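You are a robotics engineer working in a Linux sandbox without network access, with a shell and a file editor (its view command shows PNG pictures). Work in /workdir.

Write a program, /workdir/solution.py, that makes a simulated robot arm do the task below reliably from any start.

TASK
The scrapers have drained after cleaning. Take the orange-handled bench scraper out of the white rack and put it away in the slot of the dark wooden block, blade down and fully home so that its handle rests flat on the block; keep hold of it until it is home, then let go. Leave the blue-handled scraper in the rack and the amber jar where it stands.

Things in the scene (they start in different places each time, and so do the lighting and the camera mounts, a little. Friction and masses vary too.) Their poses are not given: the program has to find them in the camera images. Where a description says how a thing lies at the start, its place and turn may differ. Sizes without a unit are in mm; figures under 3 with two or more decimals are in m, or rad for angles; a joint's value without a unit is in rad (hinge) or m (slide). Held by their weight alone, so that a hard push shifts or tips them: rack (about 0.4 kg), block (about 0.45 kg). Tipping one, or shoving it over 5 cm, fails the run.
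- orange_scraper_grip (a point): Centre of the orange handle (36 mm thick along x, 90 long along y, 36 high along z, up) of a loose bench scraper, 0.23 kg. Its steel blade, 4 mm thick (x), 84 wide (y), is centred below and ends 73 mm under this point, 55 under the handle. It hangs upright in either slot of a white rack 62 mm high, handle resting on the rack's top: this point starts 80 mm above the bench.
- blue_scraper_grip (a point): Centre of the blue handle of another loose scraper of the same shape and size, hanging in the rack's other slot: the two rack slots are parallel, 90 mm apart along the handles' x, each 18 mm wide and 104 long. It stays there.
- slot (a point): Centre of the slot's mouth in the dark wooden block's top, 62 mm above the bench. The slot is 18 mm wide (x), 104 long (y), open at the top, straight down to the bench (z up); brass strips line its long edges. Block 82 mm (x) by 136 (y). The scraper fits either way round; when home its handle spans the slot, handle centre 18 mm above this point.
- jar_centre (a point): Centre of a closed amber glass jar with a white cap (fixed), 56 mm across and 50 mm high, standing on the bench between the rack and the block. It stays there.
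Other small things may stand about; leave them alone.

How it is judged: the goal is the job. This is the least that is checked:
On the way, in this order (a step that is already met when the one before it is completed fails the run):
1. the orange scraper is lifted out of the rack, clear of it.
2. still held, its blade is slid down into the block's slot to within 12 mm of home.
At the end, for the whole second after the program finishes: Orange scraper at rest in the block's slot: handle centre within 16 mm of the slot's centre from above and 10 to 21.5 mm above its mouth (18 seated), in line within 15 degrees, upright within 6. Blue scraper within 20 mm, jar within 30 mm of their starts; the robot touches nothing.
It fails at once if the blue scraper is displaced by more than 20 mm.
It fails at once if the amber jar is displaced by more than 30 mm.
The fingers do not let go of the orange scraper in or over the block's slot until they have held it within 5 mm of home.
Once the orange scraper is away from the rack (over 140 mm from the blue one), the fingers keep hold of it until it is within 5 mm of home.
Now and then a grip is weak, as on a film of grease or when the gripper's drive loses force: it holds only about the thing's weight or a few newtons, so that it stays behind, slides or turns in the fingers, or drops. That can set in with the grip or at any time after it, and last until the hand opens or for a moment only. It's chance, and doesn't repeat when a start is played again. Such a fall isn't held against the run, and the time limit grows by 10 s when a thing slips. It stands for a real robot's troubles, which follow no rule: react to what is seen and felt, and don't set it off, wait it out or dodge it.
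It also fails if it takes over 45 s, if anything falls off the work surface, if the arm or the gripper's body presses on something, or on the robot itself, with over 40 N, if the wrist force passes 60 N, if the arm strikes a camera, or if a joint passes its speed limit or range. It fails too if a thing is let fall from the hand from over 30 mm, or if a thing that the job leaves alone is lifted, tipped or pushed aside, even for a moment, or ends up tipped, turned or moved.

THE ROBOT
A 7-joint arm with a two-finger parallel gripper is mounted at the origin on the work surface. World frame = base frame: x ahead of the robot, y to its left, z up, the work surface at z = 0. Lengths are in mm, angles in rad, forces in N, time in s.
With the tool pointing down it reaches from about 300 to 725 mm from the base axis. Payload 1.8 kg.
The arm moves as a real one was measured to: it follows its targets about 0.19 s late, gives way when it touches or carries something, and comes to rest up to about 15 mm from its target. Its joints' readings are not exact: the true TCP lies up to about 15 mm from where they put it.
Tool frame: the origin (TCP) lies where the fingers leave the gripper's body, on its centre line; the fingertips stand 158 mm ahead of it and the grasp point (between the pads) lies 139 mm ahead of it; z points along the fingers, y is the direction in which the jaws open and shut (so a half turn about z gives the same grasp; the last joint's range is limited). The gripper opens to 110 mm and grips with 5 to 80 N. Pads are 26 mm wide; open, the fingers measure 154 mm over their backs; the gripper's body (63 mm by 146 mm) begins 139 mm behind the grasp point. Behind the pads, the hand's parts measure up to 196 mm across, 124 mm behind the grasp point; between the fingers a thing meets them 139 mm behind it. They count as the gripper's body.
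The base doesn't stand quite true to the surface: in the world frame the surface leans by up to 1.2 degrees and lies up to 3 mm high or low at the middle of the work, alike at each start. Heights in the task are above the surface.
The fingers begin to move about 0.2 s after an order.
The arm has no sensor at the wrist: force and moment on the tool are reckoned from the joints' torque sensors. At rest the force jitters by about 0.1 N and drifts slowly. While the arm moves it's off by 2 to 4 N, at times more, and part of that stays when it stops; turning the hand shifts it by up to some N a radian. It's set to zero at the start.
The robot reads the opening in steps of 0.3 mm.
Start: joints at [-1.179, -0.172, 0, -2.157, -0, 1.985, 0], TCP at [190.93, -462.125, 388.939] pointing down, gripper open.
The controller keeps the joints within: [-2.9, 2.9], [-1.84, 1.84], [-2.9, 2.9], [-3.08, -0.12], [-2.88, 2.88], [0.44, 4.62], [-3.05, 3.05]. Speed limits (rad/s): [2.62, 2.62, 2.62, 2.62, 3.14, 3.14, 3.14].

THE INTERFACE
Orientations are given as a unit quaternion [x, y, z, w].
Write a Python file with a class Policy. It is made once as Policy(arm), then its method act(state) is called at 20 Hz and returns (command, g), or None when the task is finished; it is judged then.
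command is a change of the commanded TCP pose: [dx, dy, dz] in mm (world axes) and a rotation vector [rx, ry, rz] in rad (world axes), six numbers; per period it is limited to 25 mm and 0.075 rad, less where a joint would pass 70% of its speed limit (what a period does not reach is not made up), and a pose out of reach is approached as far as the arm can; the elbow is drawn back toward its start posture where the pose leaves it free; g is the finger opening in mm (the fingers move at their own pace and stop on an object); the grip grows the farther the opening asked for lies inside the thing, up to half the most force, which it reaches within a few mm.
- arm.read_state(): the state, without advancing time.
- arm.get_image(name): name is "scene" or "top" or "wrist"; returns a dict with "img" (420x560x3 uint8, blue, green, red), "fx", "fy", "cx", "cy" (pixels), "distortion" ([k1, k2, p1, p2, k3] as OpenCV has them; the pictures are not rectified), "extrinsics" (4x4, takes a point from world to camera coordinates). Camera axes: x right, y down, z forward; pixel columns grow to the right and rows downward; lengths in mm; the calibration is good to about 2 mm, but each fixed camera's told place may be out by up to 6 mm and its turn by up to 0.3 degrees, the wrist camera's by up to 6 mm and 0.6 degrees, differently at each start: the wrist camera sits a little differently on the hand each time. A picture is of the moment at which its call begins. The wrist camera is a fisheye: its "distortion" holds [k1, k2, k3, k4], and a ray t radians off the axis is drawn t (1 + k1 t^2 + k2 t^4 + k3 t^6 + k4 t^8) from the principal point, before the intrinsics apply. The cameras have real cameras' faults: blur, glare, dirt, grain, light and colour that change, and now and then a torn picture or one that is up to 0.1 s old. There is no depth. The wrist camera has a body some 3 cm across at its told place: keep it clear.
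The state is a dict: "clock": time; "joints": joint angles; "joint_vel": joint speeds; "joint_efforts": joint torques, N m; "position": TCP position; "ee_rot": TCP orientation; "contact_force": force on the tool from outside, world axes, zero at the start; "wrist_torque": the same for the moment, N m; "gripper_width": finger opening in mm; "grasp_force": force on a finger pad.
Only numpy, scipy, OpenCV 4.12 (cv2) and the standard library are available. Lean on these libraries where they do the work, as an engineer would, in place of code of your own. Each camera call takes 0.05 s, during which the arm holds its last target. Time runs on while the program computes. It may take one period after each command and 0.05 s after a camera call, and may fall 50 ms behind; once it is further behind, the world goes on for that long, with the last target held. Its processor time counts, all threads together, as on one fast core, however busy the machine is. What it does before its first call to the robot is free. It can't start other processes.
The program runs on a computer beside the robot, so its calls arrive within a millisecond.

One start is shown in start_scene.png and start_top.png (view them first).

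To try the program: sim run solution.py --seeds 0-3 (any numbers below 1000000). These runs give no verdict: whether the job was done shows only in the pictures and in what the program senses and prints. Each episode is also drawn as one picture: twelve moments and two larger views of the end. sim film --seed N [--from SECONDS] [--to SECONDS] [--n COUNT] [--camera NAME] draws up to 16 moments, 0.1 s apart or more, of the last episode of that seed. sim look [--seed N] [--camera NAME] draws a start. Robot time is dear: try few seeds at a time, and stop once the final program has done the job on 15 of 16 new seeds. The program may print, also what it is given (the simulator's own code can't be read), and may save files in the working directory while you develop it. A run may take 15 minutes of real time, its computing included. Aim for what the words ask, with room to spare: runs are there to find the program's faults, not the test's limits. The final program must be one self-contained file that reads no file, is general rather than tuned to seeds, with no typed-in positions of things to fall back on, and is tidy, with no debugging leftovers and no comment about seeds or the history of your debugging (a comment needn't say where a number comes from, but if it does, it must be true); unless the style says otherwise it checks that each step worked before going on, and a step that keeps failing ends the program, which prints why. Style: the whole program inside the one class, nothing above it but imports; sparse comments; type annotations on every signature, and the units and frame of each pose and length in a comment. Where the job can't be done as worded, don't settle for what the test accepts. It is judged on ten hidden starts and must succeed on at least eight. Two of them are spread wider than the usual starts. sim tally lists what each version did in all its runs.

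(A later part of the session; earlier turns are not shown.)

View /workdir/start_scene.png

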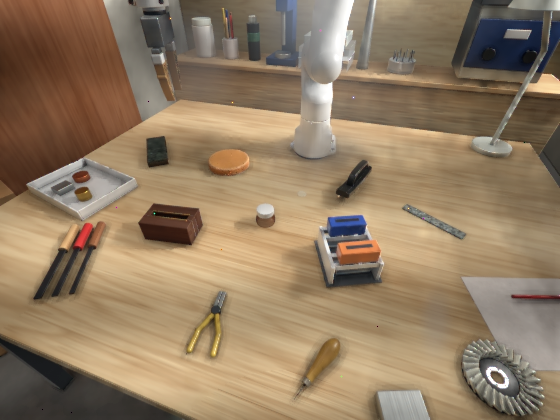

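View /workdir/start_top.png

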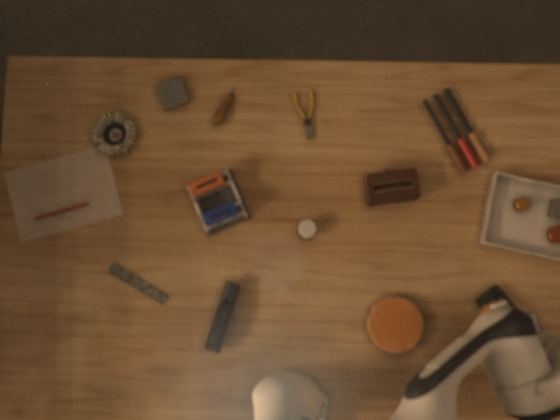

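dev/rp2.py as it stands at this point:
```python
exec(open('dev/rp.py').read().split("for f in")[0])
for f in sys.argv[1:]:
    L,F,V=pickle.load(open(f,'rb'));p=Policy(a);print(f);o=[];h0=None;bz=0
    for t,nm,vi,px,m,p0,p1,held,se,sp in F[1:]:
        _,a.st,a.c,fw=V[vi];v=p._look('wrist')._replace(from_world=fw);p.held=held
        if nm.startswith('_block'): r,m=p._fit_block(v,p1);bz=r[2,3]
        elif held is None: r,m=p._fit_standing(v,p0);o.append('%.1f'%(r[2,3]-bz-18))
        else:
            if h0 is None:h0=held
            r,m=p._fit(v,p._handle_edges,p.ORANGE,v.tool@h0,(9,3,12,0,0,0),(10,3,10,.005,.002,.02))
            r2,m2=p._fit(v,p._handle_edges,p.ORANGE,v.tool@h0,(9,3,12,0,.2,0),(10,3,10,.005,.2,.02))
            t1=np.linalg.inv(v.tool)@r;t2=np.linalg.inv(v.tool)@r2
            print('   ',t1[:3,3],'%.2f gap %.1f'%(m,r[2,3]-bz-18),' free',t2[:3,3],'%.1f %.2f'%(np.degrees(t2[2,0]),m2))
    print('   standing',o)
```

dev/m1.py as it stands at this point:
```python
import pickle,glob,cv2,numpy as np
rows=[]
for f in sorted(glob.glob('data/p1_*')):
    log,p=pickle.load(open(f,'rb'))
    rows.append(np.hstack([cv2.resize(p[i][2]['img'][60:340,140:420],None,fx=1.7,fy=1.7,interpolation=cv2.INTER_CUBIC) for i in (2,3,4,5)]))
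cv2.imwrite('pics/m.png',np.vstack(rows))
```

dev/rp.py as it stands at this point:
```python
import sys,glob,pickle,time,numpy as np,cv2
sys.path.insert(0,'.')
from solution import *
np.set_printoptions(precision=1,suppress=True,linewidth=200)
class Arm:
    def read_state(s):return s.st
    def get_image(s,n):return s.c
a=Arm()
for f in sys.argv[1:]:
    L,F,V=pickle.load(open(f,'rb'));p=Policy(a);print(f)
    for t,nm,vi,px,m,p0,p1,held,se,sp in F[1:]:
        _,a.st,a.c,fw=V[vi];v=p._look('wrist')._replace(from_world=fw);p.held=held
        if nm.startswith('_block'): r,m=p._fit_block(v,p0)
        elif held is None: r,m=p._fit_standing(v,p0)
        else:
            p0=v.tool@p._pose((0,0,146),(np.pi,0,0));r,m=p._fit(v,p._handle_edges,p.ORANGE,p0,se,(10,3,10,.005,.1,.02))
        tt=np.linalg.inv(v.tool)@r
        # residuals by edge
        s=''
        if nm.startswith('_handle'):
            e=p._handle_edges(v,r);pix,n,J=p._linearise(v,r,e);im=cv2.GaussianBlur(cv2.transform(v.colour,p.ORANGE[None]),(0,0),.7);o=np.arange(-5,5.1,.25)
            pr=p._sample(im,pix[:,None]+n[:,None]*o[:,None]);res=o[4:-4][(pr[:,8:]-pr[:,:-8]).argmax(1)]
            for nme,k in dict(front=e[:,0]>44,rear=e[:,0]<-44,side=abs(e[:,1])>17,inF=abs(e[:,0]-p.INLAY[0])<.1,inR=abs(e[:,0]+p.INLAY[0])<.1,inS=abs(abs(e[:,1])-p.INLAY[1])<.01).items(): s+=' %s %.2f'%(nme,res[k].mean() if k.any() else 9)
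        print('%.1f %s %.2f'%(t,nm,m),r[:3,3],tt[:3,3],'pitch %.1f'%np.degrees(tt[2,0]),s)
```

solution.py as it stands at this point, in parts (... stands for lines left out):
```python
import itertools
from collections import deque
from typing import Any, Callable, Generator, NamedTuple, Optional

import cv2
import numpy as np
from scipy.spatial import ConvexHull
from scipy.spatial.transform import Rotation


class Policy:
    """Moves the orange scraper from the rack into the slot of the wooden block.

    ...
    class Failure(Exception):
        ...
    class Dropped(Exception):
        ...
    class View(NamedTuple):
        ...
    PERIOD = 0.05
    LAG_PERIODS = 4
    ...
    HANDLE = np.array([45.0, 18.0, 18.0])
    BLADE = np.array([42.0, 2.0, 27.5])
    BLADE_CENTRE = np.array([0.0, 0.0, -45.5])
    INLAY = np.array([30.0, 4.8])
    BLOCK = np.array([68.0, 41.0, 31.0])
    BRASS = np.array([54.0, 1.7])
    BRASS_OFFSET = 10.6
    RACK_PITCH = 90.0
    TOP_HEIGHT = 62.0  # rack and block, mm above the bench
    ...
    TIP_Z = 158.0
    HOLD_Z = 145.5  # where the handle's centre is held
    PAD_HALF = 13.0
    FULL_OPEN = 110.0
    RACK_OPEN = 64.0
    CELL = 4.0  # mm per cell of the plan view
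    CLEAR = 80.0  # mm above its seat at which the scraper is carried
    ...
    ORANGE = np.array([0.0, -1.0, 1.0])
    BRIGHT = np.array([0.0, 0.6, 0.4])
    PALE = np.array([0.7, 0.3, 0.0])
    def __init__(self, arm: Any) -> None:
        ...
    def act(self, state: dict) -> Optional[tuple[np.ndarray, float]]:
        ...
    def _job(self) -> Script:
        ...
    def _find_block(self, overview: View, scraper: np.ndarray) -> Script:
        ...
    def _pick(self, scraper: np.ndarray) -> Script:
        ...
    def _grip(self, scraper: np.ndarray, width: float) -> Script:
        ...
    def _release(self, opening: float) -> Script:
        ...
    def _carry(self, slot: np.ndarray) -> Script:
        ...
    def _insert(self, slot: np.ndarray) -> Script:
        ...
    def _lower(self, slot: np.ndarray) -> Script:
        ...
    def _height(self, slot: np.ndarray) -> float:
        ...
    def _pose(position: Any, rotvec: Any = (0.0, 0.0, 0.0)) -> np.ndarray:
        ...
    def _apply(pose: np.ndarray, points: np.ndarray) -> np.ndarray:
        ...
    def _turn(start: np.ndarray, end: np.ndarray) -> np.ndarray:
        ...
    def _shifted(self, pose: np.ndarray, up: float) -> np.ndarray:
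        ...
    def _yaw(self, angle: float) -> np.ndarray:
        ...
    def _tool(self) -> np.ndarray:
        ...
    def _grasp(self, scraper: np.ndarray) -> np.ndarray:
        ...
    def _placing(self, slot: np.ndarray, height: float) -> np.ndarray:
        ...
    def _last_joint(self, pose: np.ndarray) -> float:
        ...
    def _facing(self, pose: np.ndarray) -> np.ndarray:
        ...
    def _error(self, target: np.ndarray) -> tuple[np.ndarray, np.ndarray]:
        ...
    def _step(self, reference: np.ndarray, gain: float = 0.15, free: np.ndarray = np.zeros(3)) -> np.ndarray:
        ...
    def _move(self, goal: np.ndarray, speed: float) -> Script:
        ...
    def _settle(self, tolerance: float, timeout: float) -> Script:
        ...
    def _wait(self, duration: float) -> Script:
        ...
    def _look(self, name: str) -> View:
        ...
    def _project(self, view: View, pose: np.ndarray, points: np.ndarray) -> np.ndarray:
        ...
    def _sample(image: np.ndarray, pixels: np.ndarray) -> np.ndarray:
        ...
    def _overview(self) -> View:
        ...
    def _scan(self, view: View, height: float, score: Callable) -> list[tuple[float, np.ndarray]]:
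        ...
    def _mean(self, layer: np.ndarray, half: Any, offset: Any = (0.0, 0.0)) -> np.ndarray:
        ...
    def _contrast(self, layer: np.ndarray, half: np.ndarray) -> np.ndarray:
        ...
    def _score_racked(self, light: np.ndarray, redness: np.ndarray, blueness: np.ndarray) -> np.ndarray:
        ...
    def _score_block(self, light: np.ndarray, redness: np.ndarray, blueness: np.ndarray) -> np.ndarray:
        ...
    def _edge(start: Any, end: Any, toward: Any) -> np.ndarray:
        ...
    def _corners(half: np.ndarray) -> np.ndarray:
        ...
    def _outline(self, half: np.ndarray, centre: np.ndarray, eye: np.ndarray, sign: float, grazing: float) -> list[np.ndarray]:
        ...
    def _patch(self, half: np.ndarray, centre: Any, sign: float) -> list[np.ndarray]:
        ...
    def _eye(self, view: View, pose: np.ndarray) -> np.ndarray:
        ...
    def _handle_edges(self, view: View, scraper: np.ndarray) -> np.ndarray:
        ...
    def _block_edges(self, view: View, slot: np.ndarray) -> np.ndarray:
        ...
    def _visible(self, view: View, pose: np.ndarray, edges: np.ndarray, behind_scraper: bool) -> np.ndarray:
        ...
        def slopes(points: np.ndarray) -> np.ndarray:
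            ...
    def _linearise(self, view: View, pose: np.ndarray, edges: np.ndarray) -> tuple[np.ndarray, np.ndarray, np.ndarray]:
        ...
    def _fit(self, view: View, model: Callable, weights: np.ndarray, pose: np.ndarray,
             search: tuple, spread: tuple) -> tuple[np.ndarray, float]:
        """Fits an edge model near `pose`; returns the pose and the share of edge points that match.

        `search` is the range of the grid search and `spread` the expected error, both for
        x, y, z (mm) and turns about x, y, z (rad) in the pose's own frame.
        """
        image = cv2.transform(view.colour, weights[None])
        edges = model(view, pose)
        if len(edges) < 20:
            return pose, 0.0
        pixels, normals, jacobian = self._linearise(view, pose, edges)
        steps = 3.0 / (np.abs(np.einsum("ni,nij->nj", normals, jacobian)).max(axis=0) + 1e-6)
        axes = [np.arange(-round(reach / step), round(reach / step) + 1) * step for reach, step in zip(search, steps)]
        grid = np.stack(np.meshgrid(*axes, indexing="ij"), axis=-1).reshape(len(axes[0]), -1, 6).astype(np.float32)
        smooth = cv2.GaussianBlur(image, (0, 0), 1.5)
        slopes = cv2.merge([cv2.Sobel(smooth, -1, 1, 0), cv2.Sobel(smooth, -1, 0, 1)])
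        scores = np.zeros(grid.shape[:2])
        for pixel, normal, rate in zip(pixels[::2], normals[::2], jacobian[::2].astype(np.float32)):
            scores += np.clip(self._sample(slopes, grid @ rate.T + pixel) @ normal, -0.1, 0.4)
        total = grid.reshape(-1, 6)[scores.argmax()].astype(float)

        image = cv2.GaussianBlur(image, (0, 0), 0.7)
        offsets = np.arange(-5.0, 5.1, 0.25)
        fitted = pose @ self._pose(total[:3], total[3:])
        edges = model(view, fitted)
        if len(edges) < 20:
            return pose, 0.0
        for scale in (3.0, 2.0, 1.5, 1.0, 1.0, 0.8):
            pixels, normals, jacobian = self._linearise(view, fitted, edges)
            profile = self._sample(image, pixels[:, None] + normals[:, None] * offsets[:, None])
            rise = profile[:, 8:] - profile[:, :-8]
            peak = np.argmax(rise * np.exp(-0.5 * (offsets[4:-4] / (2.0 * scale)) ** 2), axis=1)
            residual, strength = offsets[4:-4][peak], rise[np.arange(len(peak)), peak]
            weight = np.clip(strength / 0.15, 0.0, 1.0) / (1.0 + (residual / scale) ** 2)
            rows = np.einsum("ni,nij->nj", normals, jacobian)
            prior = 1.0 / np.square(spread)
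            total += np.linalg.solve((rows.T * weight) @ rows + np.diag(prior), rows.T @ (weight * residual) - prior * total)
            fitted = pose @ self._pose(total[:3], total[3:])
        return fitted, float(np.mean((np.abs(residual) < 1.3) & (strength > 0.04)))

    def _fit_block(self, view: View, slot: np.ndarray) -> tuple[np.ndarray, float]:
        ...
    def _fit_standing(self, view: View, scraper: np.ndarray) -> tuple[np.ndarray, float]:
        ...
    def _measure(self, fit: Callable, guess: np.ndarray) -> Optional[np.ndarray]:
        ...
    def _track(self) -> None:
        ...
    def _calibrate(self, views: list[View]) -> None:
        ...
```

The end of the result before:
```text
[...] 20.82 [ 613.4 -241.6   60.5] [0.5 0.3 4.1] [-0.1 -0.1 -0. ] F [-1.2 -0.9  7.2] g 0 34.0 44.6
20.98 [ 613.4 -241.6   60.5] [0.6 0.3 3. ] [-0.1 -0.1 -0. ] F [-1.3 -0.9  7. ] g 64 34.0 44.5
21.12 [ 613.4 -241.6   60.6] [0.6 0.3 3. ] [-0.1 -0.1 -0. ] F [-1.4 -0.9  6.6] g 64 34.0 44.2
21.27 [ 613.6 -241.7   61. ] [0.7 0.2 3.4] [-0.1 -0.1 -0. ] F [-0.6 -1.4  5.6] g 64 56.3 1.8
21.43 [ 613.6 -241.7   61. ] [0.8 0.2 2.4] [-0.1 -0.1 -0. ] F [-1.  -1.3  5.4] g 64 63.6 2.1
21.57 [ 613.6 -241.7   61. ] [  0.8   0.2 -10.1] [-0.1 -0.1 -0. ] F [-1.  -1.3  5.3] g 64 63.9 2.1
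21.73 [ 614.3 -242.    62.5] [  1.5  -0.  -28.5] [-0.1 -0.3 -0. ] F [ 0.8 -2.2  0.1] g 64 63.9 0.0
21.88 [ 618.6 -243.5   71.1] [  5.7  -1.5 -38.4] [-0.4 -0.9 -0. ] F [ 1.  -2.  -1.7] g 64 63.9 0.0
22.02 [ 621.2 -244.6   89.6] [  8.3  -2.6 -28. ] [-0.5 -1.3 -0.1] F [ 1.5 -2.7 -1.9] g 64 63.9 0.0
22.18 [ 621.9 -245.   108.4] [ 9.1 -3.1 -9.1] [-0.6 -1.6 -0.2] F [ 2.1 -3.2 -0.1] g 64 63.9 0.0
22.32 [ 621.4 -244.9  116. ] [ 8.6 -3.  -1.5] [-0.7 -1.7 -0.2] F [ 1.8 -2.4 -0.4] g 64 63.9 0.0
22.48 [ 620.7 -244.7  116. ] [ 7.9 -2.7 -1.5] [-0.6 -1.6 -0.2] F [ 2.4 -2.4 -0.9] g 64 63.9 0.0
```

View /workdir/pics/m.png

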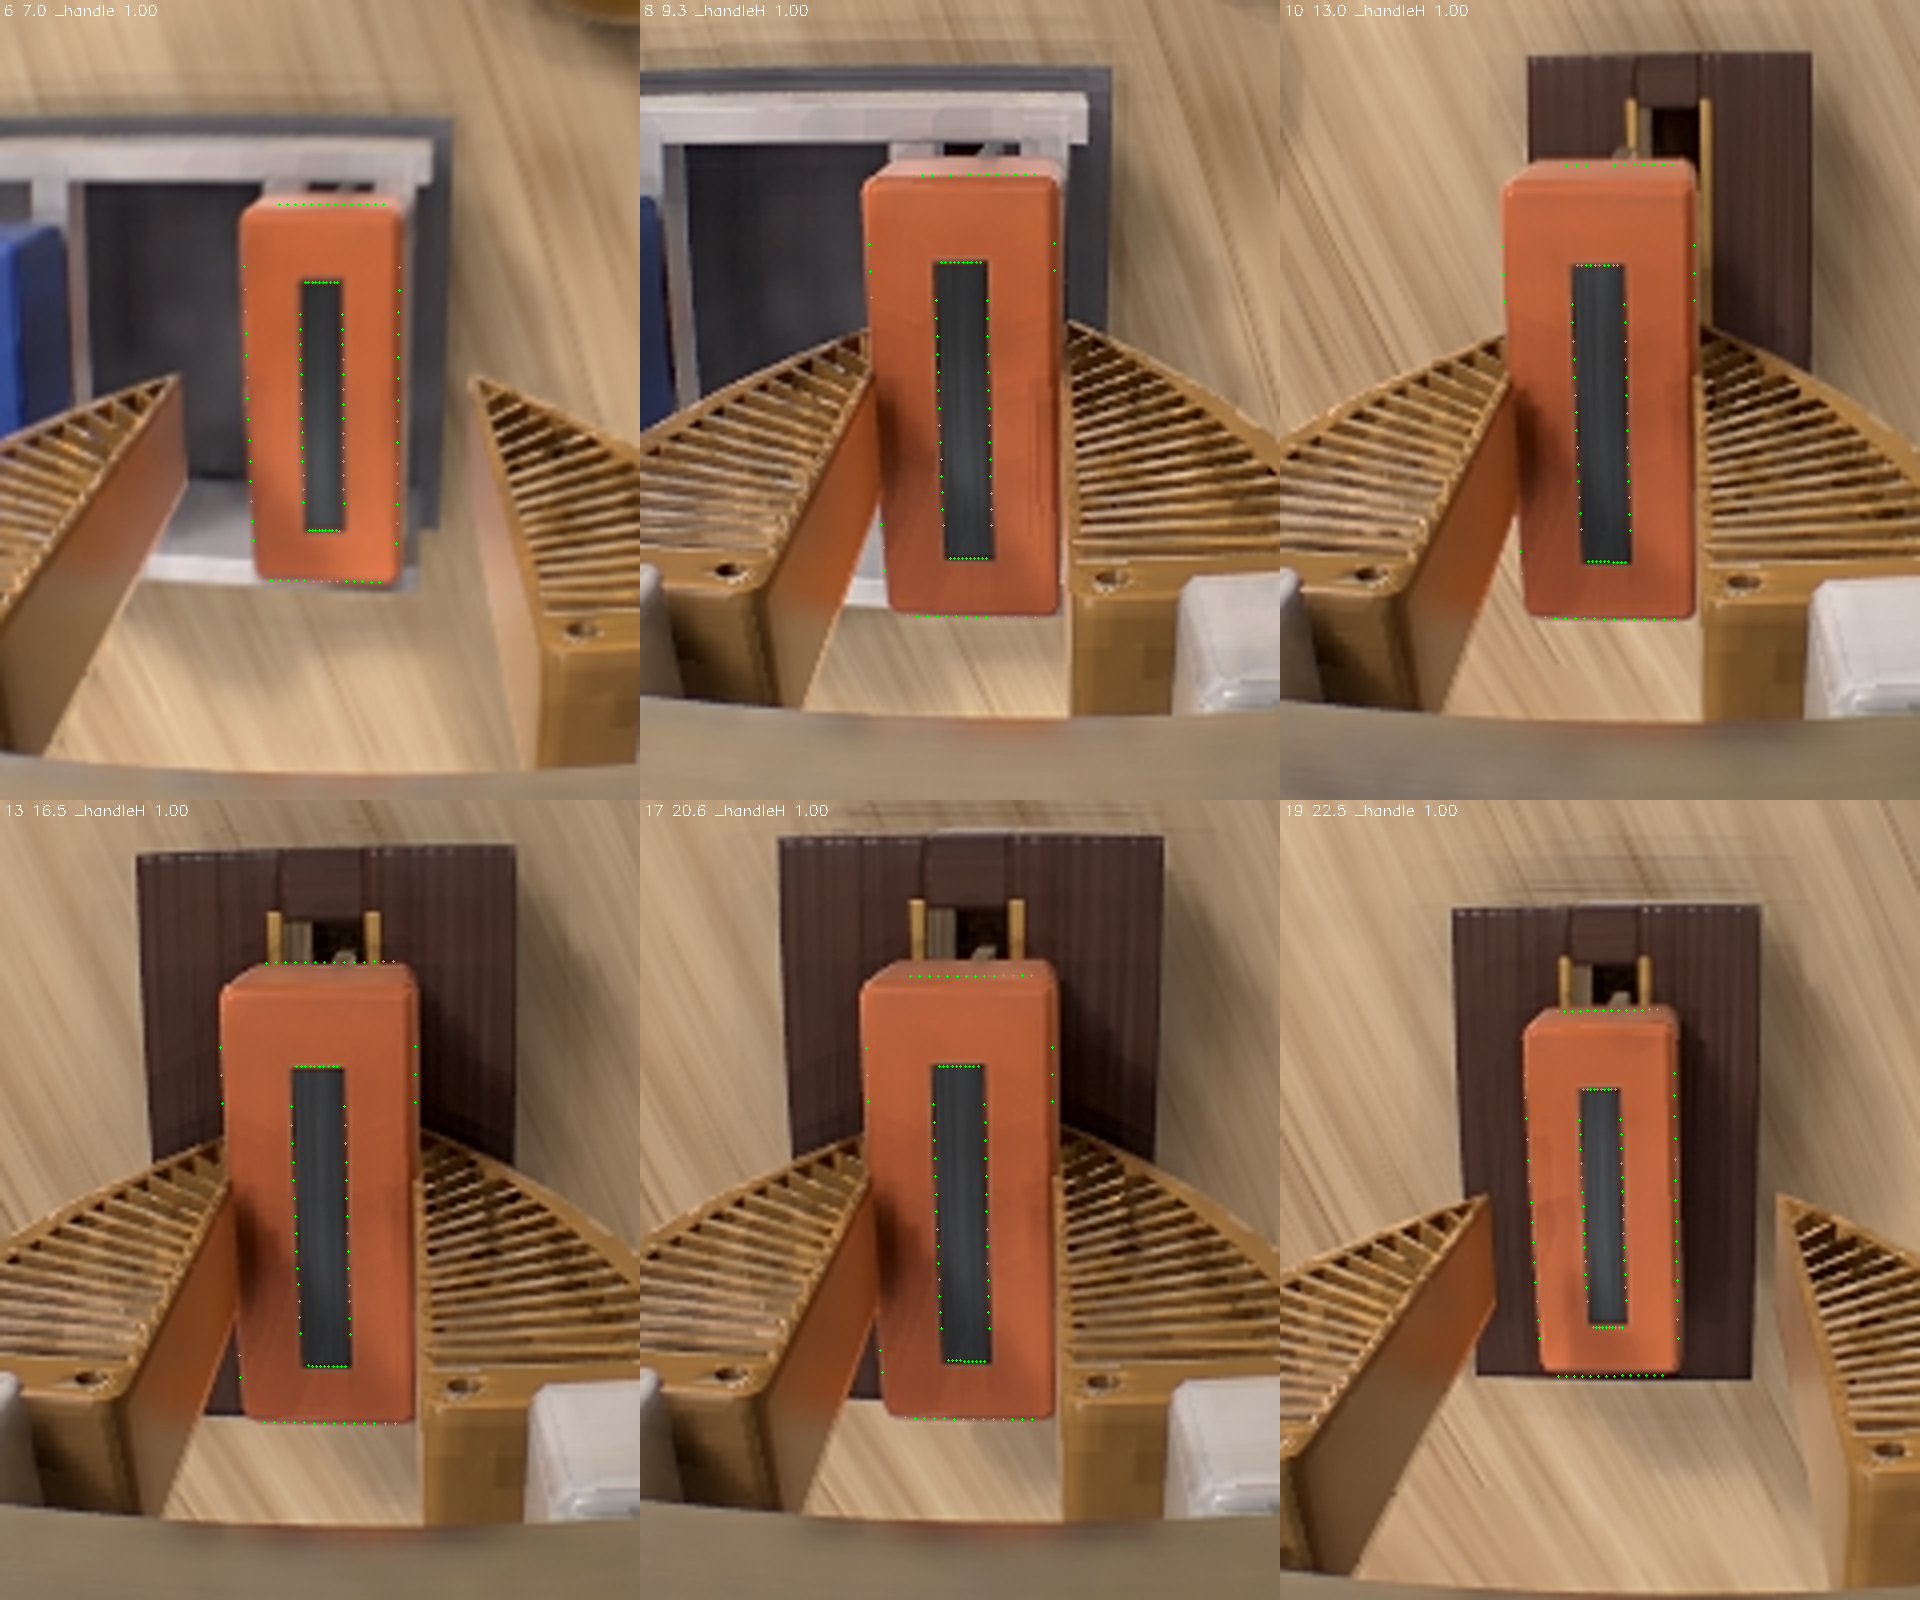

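```bash
cd /workdir; python3 - <<'E'
s=open('solution.py').read()
s=s.replace('''            peak = np.argmax(rise * np.exp(-0.5 * (offsets[4:-4] / (2.0 * scale)) ** 2), axis=1)
''','''            peaks = np.where(rise >= maximum_filter1d(rise, 9), rise, -1.0)
            peak = np.argmax(peaks / (1.0 + (offsets[4:-4] / (2.0 * scale)) ** 2), axis=1)
''')
s=s.replace("profile = self._sample(image, pixels[:, None] + normals[:, None] * offsets[:, None])","profile = gaussian_filter1d(self._sample(image, pixels[:, None] + normals[:, None] * offsets[:, None]), 2.0)")
s=s.replace("from scipy.spatial import","from scipy.ndimage import gaussian_filter1d, maximum_filter1d\nfrom scipy.spatial import")
open('solution.py','w').write(s)
E
python3 dev/rp2.py data/r_17992189* data/r_17992197*; sed -i 's/e\[:,0\]>44,rear=e\[:,0\]<-44/e[:,0]>43,rear=e[:,0]<-43/' dev/rp.py; python3 dev/rp.py data/r_1799219787037.pkl data/r_1799219780483.pkl | grep handle
python3 - <<'E'
import pickle,cv2,numpy as np
o=[]
for f in ('data/r_1799219853841.pkl','data/r_1799219853263.pkl'):
    L,F,V=pickle.load(open(f,'rb'))
    o.append(np.hstack([cv2.resize(V[-2][2]['img'][130:280,190:340],None,fx=5,fy=5,interpolation=cv2.INTER_CUBIC),cv2.resize(V[-1][2]['img'][180:300,200:320],(750,750),interpolation=cv2.INTER_CUBIC)]))
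cv2.imwrite('pics/m.png',np.vstack(o))
def fk(q):
    T=np.eye(4)
    for (a,d,al),t in zip([(0,333,0),(0,0,-1),(0,316,1),(82.5,0,1),(-82.5,384,-1),(0,0,1),(88,0,1)],q):
        al*=np.pi/2;c,s,ca,sa=np.cos(t),np.sin(t),np.cos(al),np.sin(al)
        T=T@np.array([[c,-s,0,a],[s*ca,c*ca,-sa,-d*sa],[s*sa,c*sa,ca,d*ca],[0,0,0,1]])
    return T
for i in (0,100,200):
    st=L[i][0];print(np.linalg.inv(fk(st['joints']))@np.r_[st['position'],1],st['joints'])
E
```

View /workdir/pics/m.png

```text
data/r_1799218976099.pkl
    [  3.4   0.3 143.4] 1.00 gap 5.4  free [  3.9   0.4 142.4] -1.3 1.00
    [  3.3   0.2 143.6] 1.00 gap 89.9  free [  4.1   0.4 141.9] -1.6 1.00
    [  3.1   0.2 143.5] 1.00 gap 85.5  free [  3.7   0.3 142.4] -1.0 1.00
    [  2.8   0.2 143.8] 1.00 gap -0.7  free [  3.1   0.2 143.3] -0.6 1.00
   standing ['4.4', '3.8', '4.0', '4.1', '-2.4', '-2.3', '-1.5']
data/r_1799218978602.pkl
    [  1.9   0.6 145.1] 1.00 gap 3.3  free [  2.4   0.7 144.1] -0.7 1.00
    [  1.9   0.3 151.8] 0.99 gap 81.1  free [  2.8   0.4 150. ] -1.7 0.99
    [  2.7   0.4 148.9] 1.00 gap 84.3  free [  2.3   0.4 149.8] 0.6 1.00
    [  2.7   0.5 148.8] 0.99 gap -0.6  free [  2.1   0.4 149.8] 1.1 0.97
   standing ['1.4', '1.9', '2.8', '2.1', '-1.7', '-2.4']
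data/r_1799219731873.pkl
    [  0.8  -1.1 142.6] 1.00 gap 3.6  free [  2.3  -0.9 139.7] -2.2 1.00
    [  0.9  -1.  142.7] 1.00 gap 77.6  free [  2.3  -0.9 139.9] -2.3 1.00
    [  0.8  -1.1 142.9] 1.00 gap 72.9  free [  2.2  -0.9 140.3] -2.1 1.00
    [  0.9  -1.1 142.7] 1.00 gap 0.4  free [  3.1  -0.8 138.4] -3.3 1.00
   standing ['3.6', '3.2', '3.8', '3.1', '-0.3', '0.5']
data/r_1799219731985.pkl
    [ -1.9   0.2 140. ] 1.00 gap 3.9  free [ -0.6   0.4 137.6] -1.3 1.00
    [ -2.    0.1 140.2] 1.00 gap 78.0  free [ -0.5   0.3 137.5] -1.4 1.00
    [ -1.8   0.2 139.7] 1.00 gap 79.5  free [ -1.3   0.3 138.6] -0.1 1.00
    [ -1.9   0.2 139.8] 0.99 gap 0.7  free [ -1.2   0.3 138.7] -0.3 0.97
   standing ['3.8', '3.8', '4.0', '5.2', '0.0', '0.4']
data/r_1799219732188.pkl
    [  1.1  -0.7 141.2] 1.00 gap 4.8  free [  1.6  -0.6 140.2] -0.7 1.00
    [  0.9  -0.7 141.6] 1.00 gap 74.6  free [  1.5  -0.6 140.4] -0.8 1.00
    [  1.   -0.6 141.2] 1.00 gap 78.2  free [  1.8  -0.5 139.7] -1.2 1.00
    [  0.9  -0.7 141.4] 1.00 gap -0.0  free [  1.7  -0.6 139.8] -1.2 1.00
   standing ['1.8', '2.4', '3.3', '3.5', '0.7', '0.6']
data/r_1799219732855.pkl
    [  1.   -0.8 142.7] 1.00 gap 5.1  free [  2.1  -0.6 140.5] -1.7 1.00
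    [  1.   -0.8 142.8] 1.00 gap 75.5  free [  2.4  -0.5 140.1] -2.1 1.00
    [  0.5  -0.7 143.6] 1.00 gap 76.9  free [  1.4  -0.6 142. ] -1.3 1.00
    [  0.5  -0.5 142.1] 0.99 gap -1.8  free [ -1.1  -0.8 144.9] 2.7 0.99
   standing ['5.3', '5.0', '5.1', '5.1', '-1.0', '-1.0']
data/r_1799219779867.pkl
    [  1.   -0.1 140.6] 1.00 gap 6.4  free [  0.7  -0.1 141.3] 0.5 0.99
    [  1.1  -0.1 140.6] 1.00 gap 75.9  free [  1.   -0.1 140.8] 0.1 1.00
    [  1.   -0.1 140.7] 1.00 gap 76.3  free [  1.1  -0.1 140.5] -0.2 1.00
    [  1.   -0.1 140.6] 1.00 gap -0.8  free [  0.7  -0.1 141.3] 0.5 1.00
   standing ['5.7', '6.6', '4.8', '4.9', '-0.1', '-0.5']
data/r_1799219780483.pkl
    [  1.1   0.4 140.1] 1.00 gap 6.6  free [  1.3   0.4 139.8] -0.3 1.00
    [  1.1   0.4 140.2] 1.00 gap 79.3  free [  1.3   0.4 139.7] -0.4 1.00
    [  0.9   0.4 140.2] 1.00 gap 78.2  free [  0.9   0.4 140.3] 0.0 1.00
    [  1.6   0.6 137.3] 1.00 gap 2.2  free [ -0.9   0.3 141.7] 4.3 1.00
   standing ['5.4', '5.9', '4.9', '4.9', '-2.1', '-2.2']
data/r_1799219780727.pkl
    [  2.6  -0.1 139.1] 1.00 gap 7.4  free [  2.7  -0.1 138.8] -0.2 1.00
    [  2.5  -0.1 139.3] 1.00 gap 81.7  free [  2.4  -0.1 139.3] 0.0 1.00
    [  2.3  -0.1 139.4] 1.00 gap 80.4  free [  2.5  -0.  139.1] -0.2 1.00
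    [  2.5  -0.1 139. ] 1.00 gap 0.6  free [  1.5  -0.2 140.8] 1.6 1.00
   standing ['7.6', '6.8', '7.0', '6.9', '0.7', '0.2']
data/r_1799219787037.pkl
    [  2.4  -0.8 139.3] 1.00 gap 7.6  free [  4.   -0.6 136.4] -2.3 1.00
    [  2.3  -0.6 139.7] 1.00 gap 78.7  free [  3.5  -0.4 137.4] -1.7 1.00
    [  2.2  -0.7 139.8] 1.00 gap 79.4  free [  3.1  -0.5 138.2] -1.3 1.00
    [  2.6  -0.6 139.2] 1.00 gap 5.7  free [  3.5  -0.5 137.4] -1.4 1.00
    [  2.3  -0.6 139.9] 1.00 gap 72.7  free [  3.4  -0.4 137.9] -1.7 1.00
    [  2.5  -0.6 139.4] 1.00 gap 4.9  free [  3.4  -0.4 137.7] -1.1 1.00
   standing ['5.0', '5.6', '6.6', '6.5', '5.1', '5.1']
5.9 _handle 1.00 [672.1 138.5  78.1] [ -2.5  15.2 214.7] pitch 0.9  front 9.00 rear -0.02 side -0.74 inF -0.34 inR -0.46 inS -0.40
6.0 _handle 1.00 [672.1 138.7  78.8] [ -0.8  14.2 214.2] pitch 0.8  front 9.00 rear 0.20 side -0.63 inF -0.23 inR -0.23 inS -0.34
7.0 _handle 1.00 [671.6 139.   79.8] [  2.4  -1.  182.5] pitch -0.6  front 9.00 rear 0.07 side -0.47 inF -0.50 inR -0.25 inS -0.33
7.1 _handle 1.00 [671.6 139.1  79.7] [  1.1  -1.9 183.1] pitch -0.4  front 9.00 rear 0.27 side -0.30 inF -0.43 inR -0.12 inS -0.34
9.3 _handleH 1.00 [672.2 141.1  83.2] [  3.7  -0.6 136.9] pitch -1.9  front 9.00 rear 0.21 side -0.03 inF -0.25 inR 0.55 inS -0.05
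10.8 _handleH 1.00 [670.5 141.1 154.5] [  3.7  -0.3 137. ] pitch -2.0  front 9.00 rear 0.41 side 0.06 inF -0.25 inR 0.68 inS -0.13
13.0 _handleH 1.00 [ 603.5 -236.2  154.1] [  3.1  -0.5 138.3] pitch -1.3  front 9.00 rear 0.41 side 0.16 inF 0.00 inR 0.75 inS -0.04
16.5 _handleH 1.00 [ 615.  -236.4   81. ] [  3.4  -0.5 137.7] pitch -1.2  front 9.00 rear 0.34 side 0.28 inF 0.50 inR 0.75 inS -0.07
17.9 _handleH 1.00 [ 614. -238.  148.] [  3.2  -0.4 138.3] pitch -1.4  front 9.00 rear 0.32 side 0.03 inF -0.18 inR 0.11 inS -0.12
20.6 _handleH 1.00 [ 614.6 -237.6   80.5] [  3.3  -0.4 137.9] pitch -1.1  front 9.00 rear 0.34 side 0.19 inF 0.46 inR 0.70 inS -0.07
22.5 _handle 1.00 [ 614.5 -239.2   79.2] [  4.1  -9.1 194.4] pitch -2.7  front 9.00 rear -0.70 side 0.09 inF 0.04 inR -0.25 inS -0.21
22.5 _handle 1.00 [ 614.4 -239.2   79.1] [  4.1  -9.  194.5] pitch -2.7  front 9.00 rear -0.75 side 0.12 inF 0.16 inR -0.18 inS -0.15
4.9 _handle 1.00 [670.1 227.2  83.6] [ -0.5 -17.9 208.8] pitch -0.5  front 9.00 rear -0.11 side -0.09 inF -0.07 inR -0.27 inS -0.26
4.9 _handle 1.00 [670.  227.1  84.1] [ -1.5 -16.7 208.5] pitch -0.4  front 9.00 rear -0.07 side -0.14 inF 0.02 inR -0.05 inS -0.29
6.0 _handle 1.00 [669.3 227.3  83.1] [  1.    0.2 182.4] pitch 0.4  front 9.00 rear -0.05 side -0.40 inF 0.00 inR -0.25 inS -0.12
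6.0 _handle 1.00 [669.3 227.4  83.1] [  2.2   0.7 183.1] pitch 0.3  front 9.00 rear 0.02 side -0.28 inF -0.38 inR 0.04 inS -0.20
8.5 _handleH 1.00 [669.1 227.4  85.1] [  1.3   0.4 139.9] pitch -0.2  front 9.00 rear 0.05 side 0.08 inF 0.00 inR -0.09 inS -0.07
10.0 _handleH 1.00 [667.6 226.4 157.8] [  1.3   0.4 139.8] pitch -0.3  front 9.00 rear 0.05 side 0.06 inF 0.00 inR -0.09 inS 0.02
12.9 _handleH 1.00 [ 596.5 -274.9  156.1] [  0.8   0.4 140.6] pitch 0.3  front 9.00 rear 0.18 side -0.03 inF 0.25 inR -0.23 inS 0.06
16.8 _handleH 1.00 [ 611.7 -273.    77. ] [ -0.8   0.3 141.5] pitch 3.9  front 9.00 rear -0.30 side -0.69 inF 0.09 inR -0.30 inS 0.20
18.7 _handle 1.00 [ 612.5 -275.    76.8] [ -0.6   7.5 207.6] pitch -0.3  front 9.00 rear -0.46 side -0.07 inF 0.00 inR -0.16 inS 0.05
18.8 _handle 1.00 [ 612.4 -275.    76.7] [ -0.6   7.4 207.8] pitch -0.3  front 9.00 rear -0.38 side -0.14 inF -0.02 inR -0.09 inS 0.07
[ 4.26325641e-14 -5.40012479e-13  1.90500000e+02  1.00000000e+00] [-1.17900191e+00 -1.70025909e-01  1.69983748e-05 -2.15624601e+00
  1.81047821e-06  1.98497580e+00 -8.04344564e-07]
[ 2.84217094e-13 -2.27373675e-13  1.90500000e+02  1.00000000e+00] [-0.01018315  0.29380013  0.3309823  -1.8439214  -0.11256279  2.13037995
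 -0.87372516]
[ 2.27373675e-13 -3.41060513e-13  1.90500000e+02  1.00000000e+00] [ 0.2229105   0.31496434  0.03366297 -1.78213894 -0.01068358  2.09375869
 -0.97162885]
```

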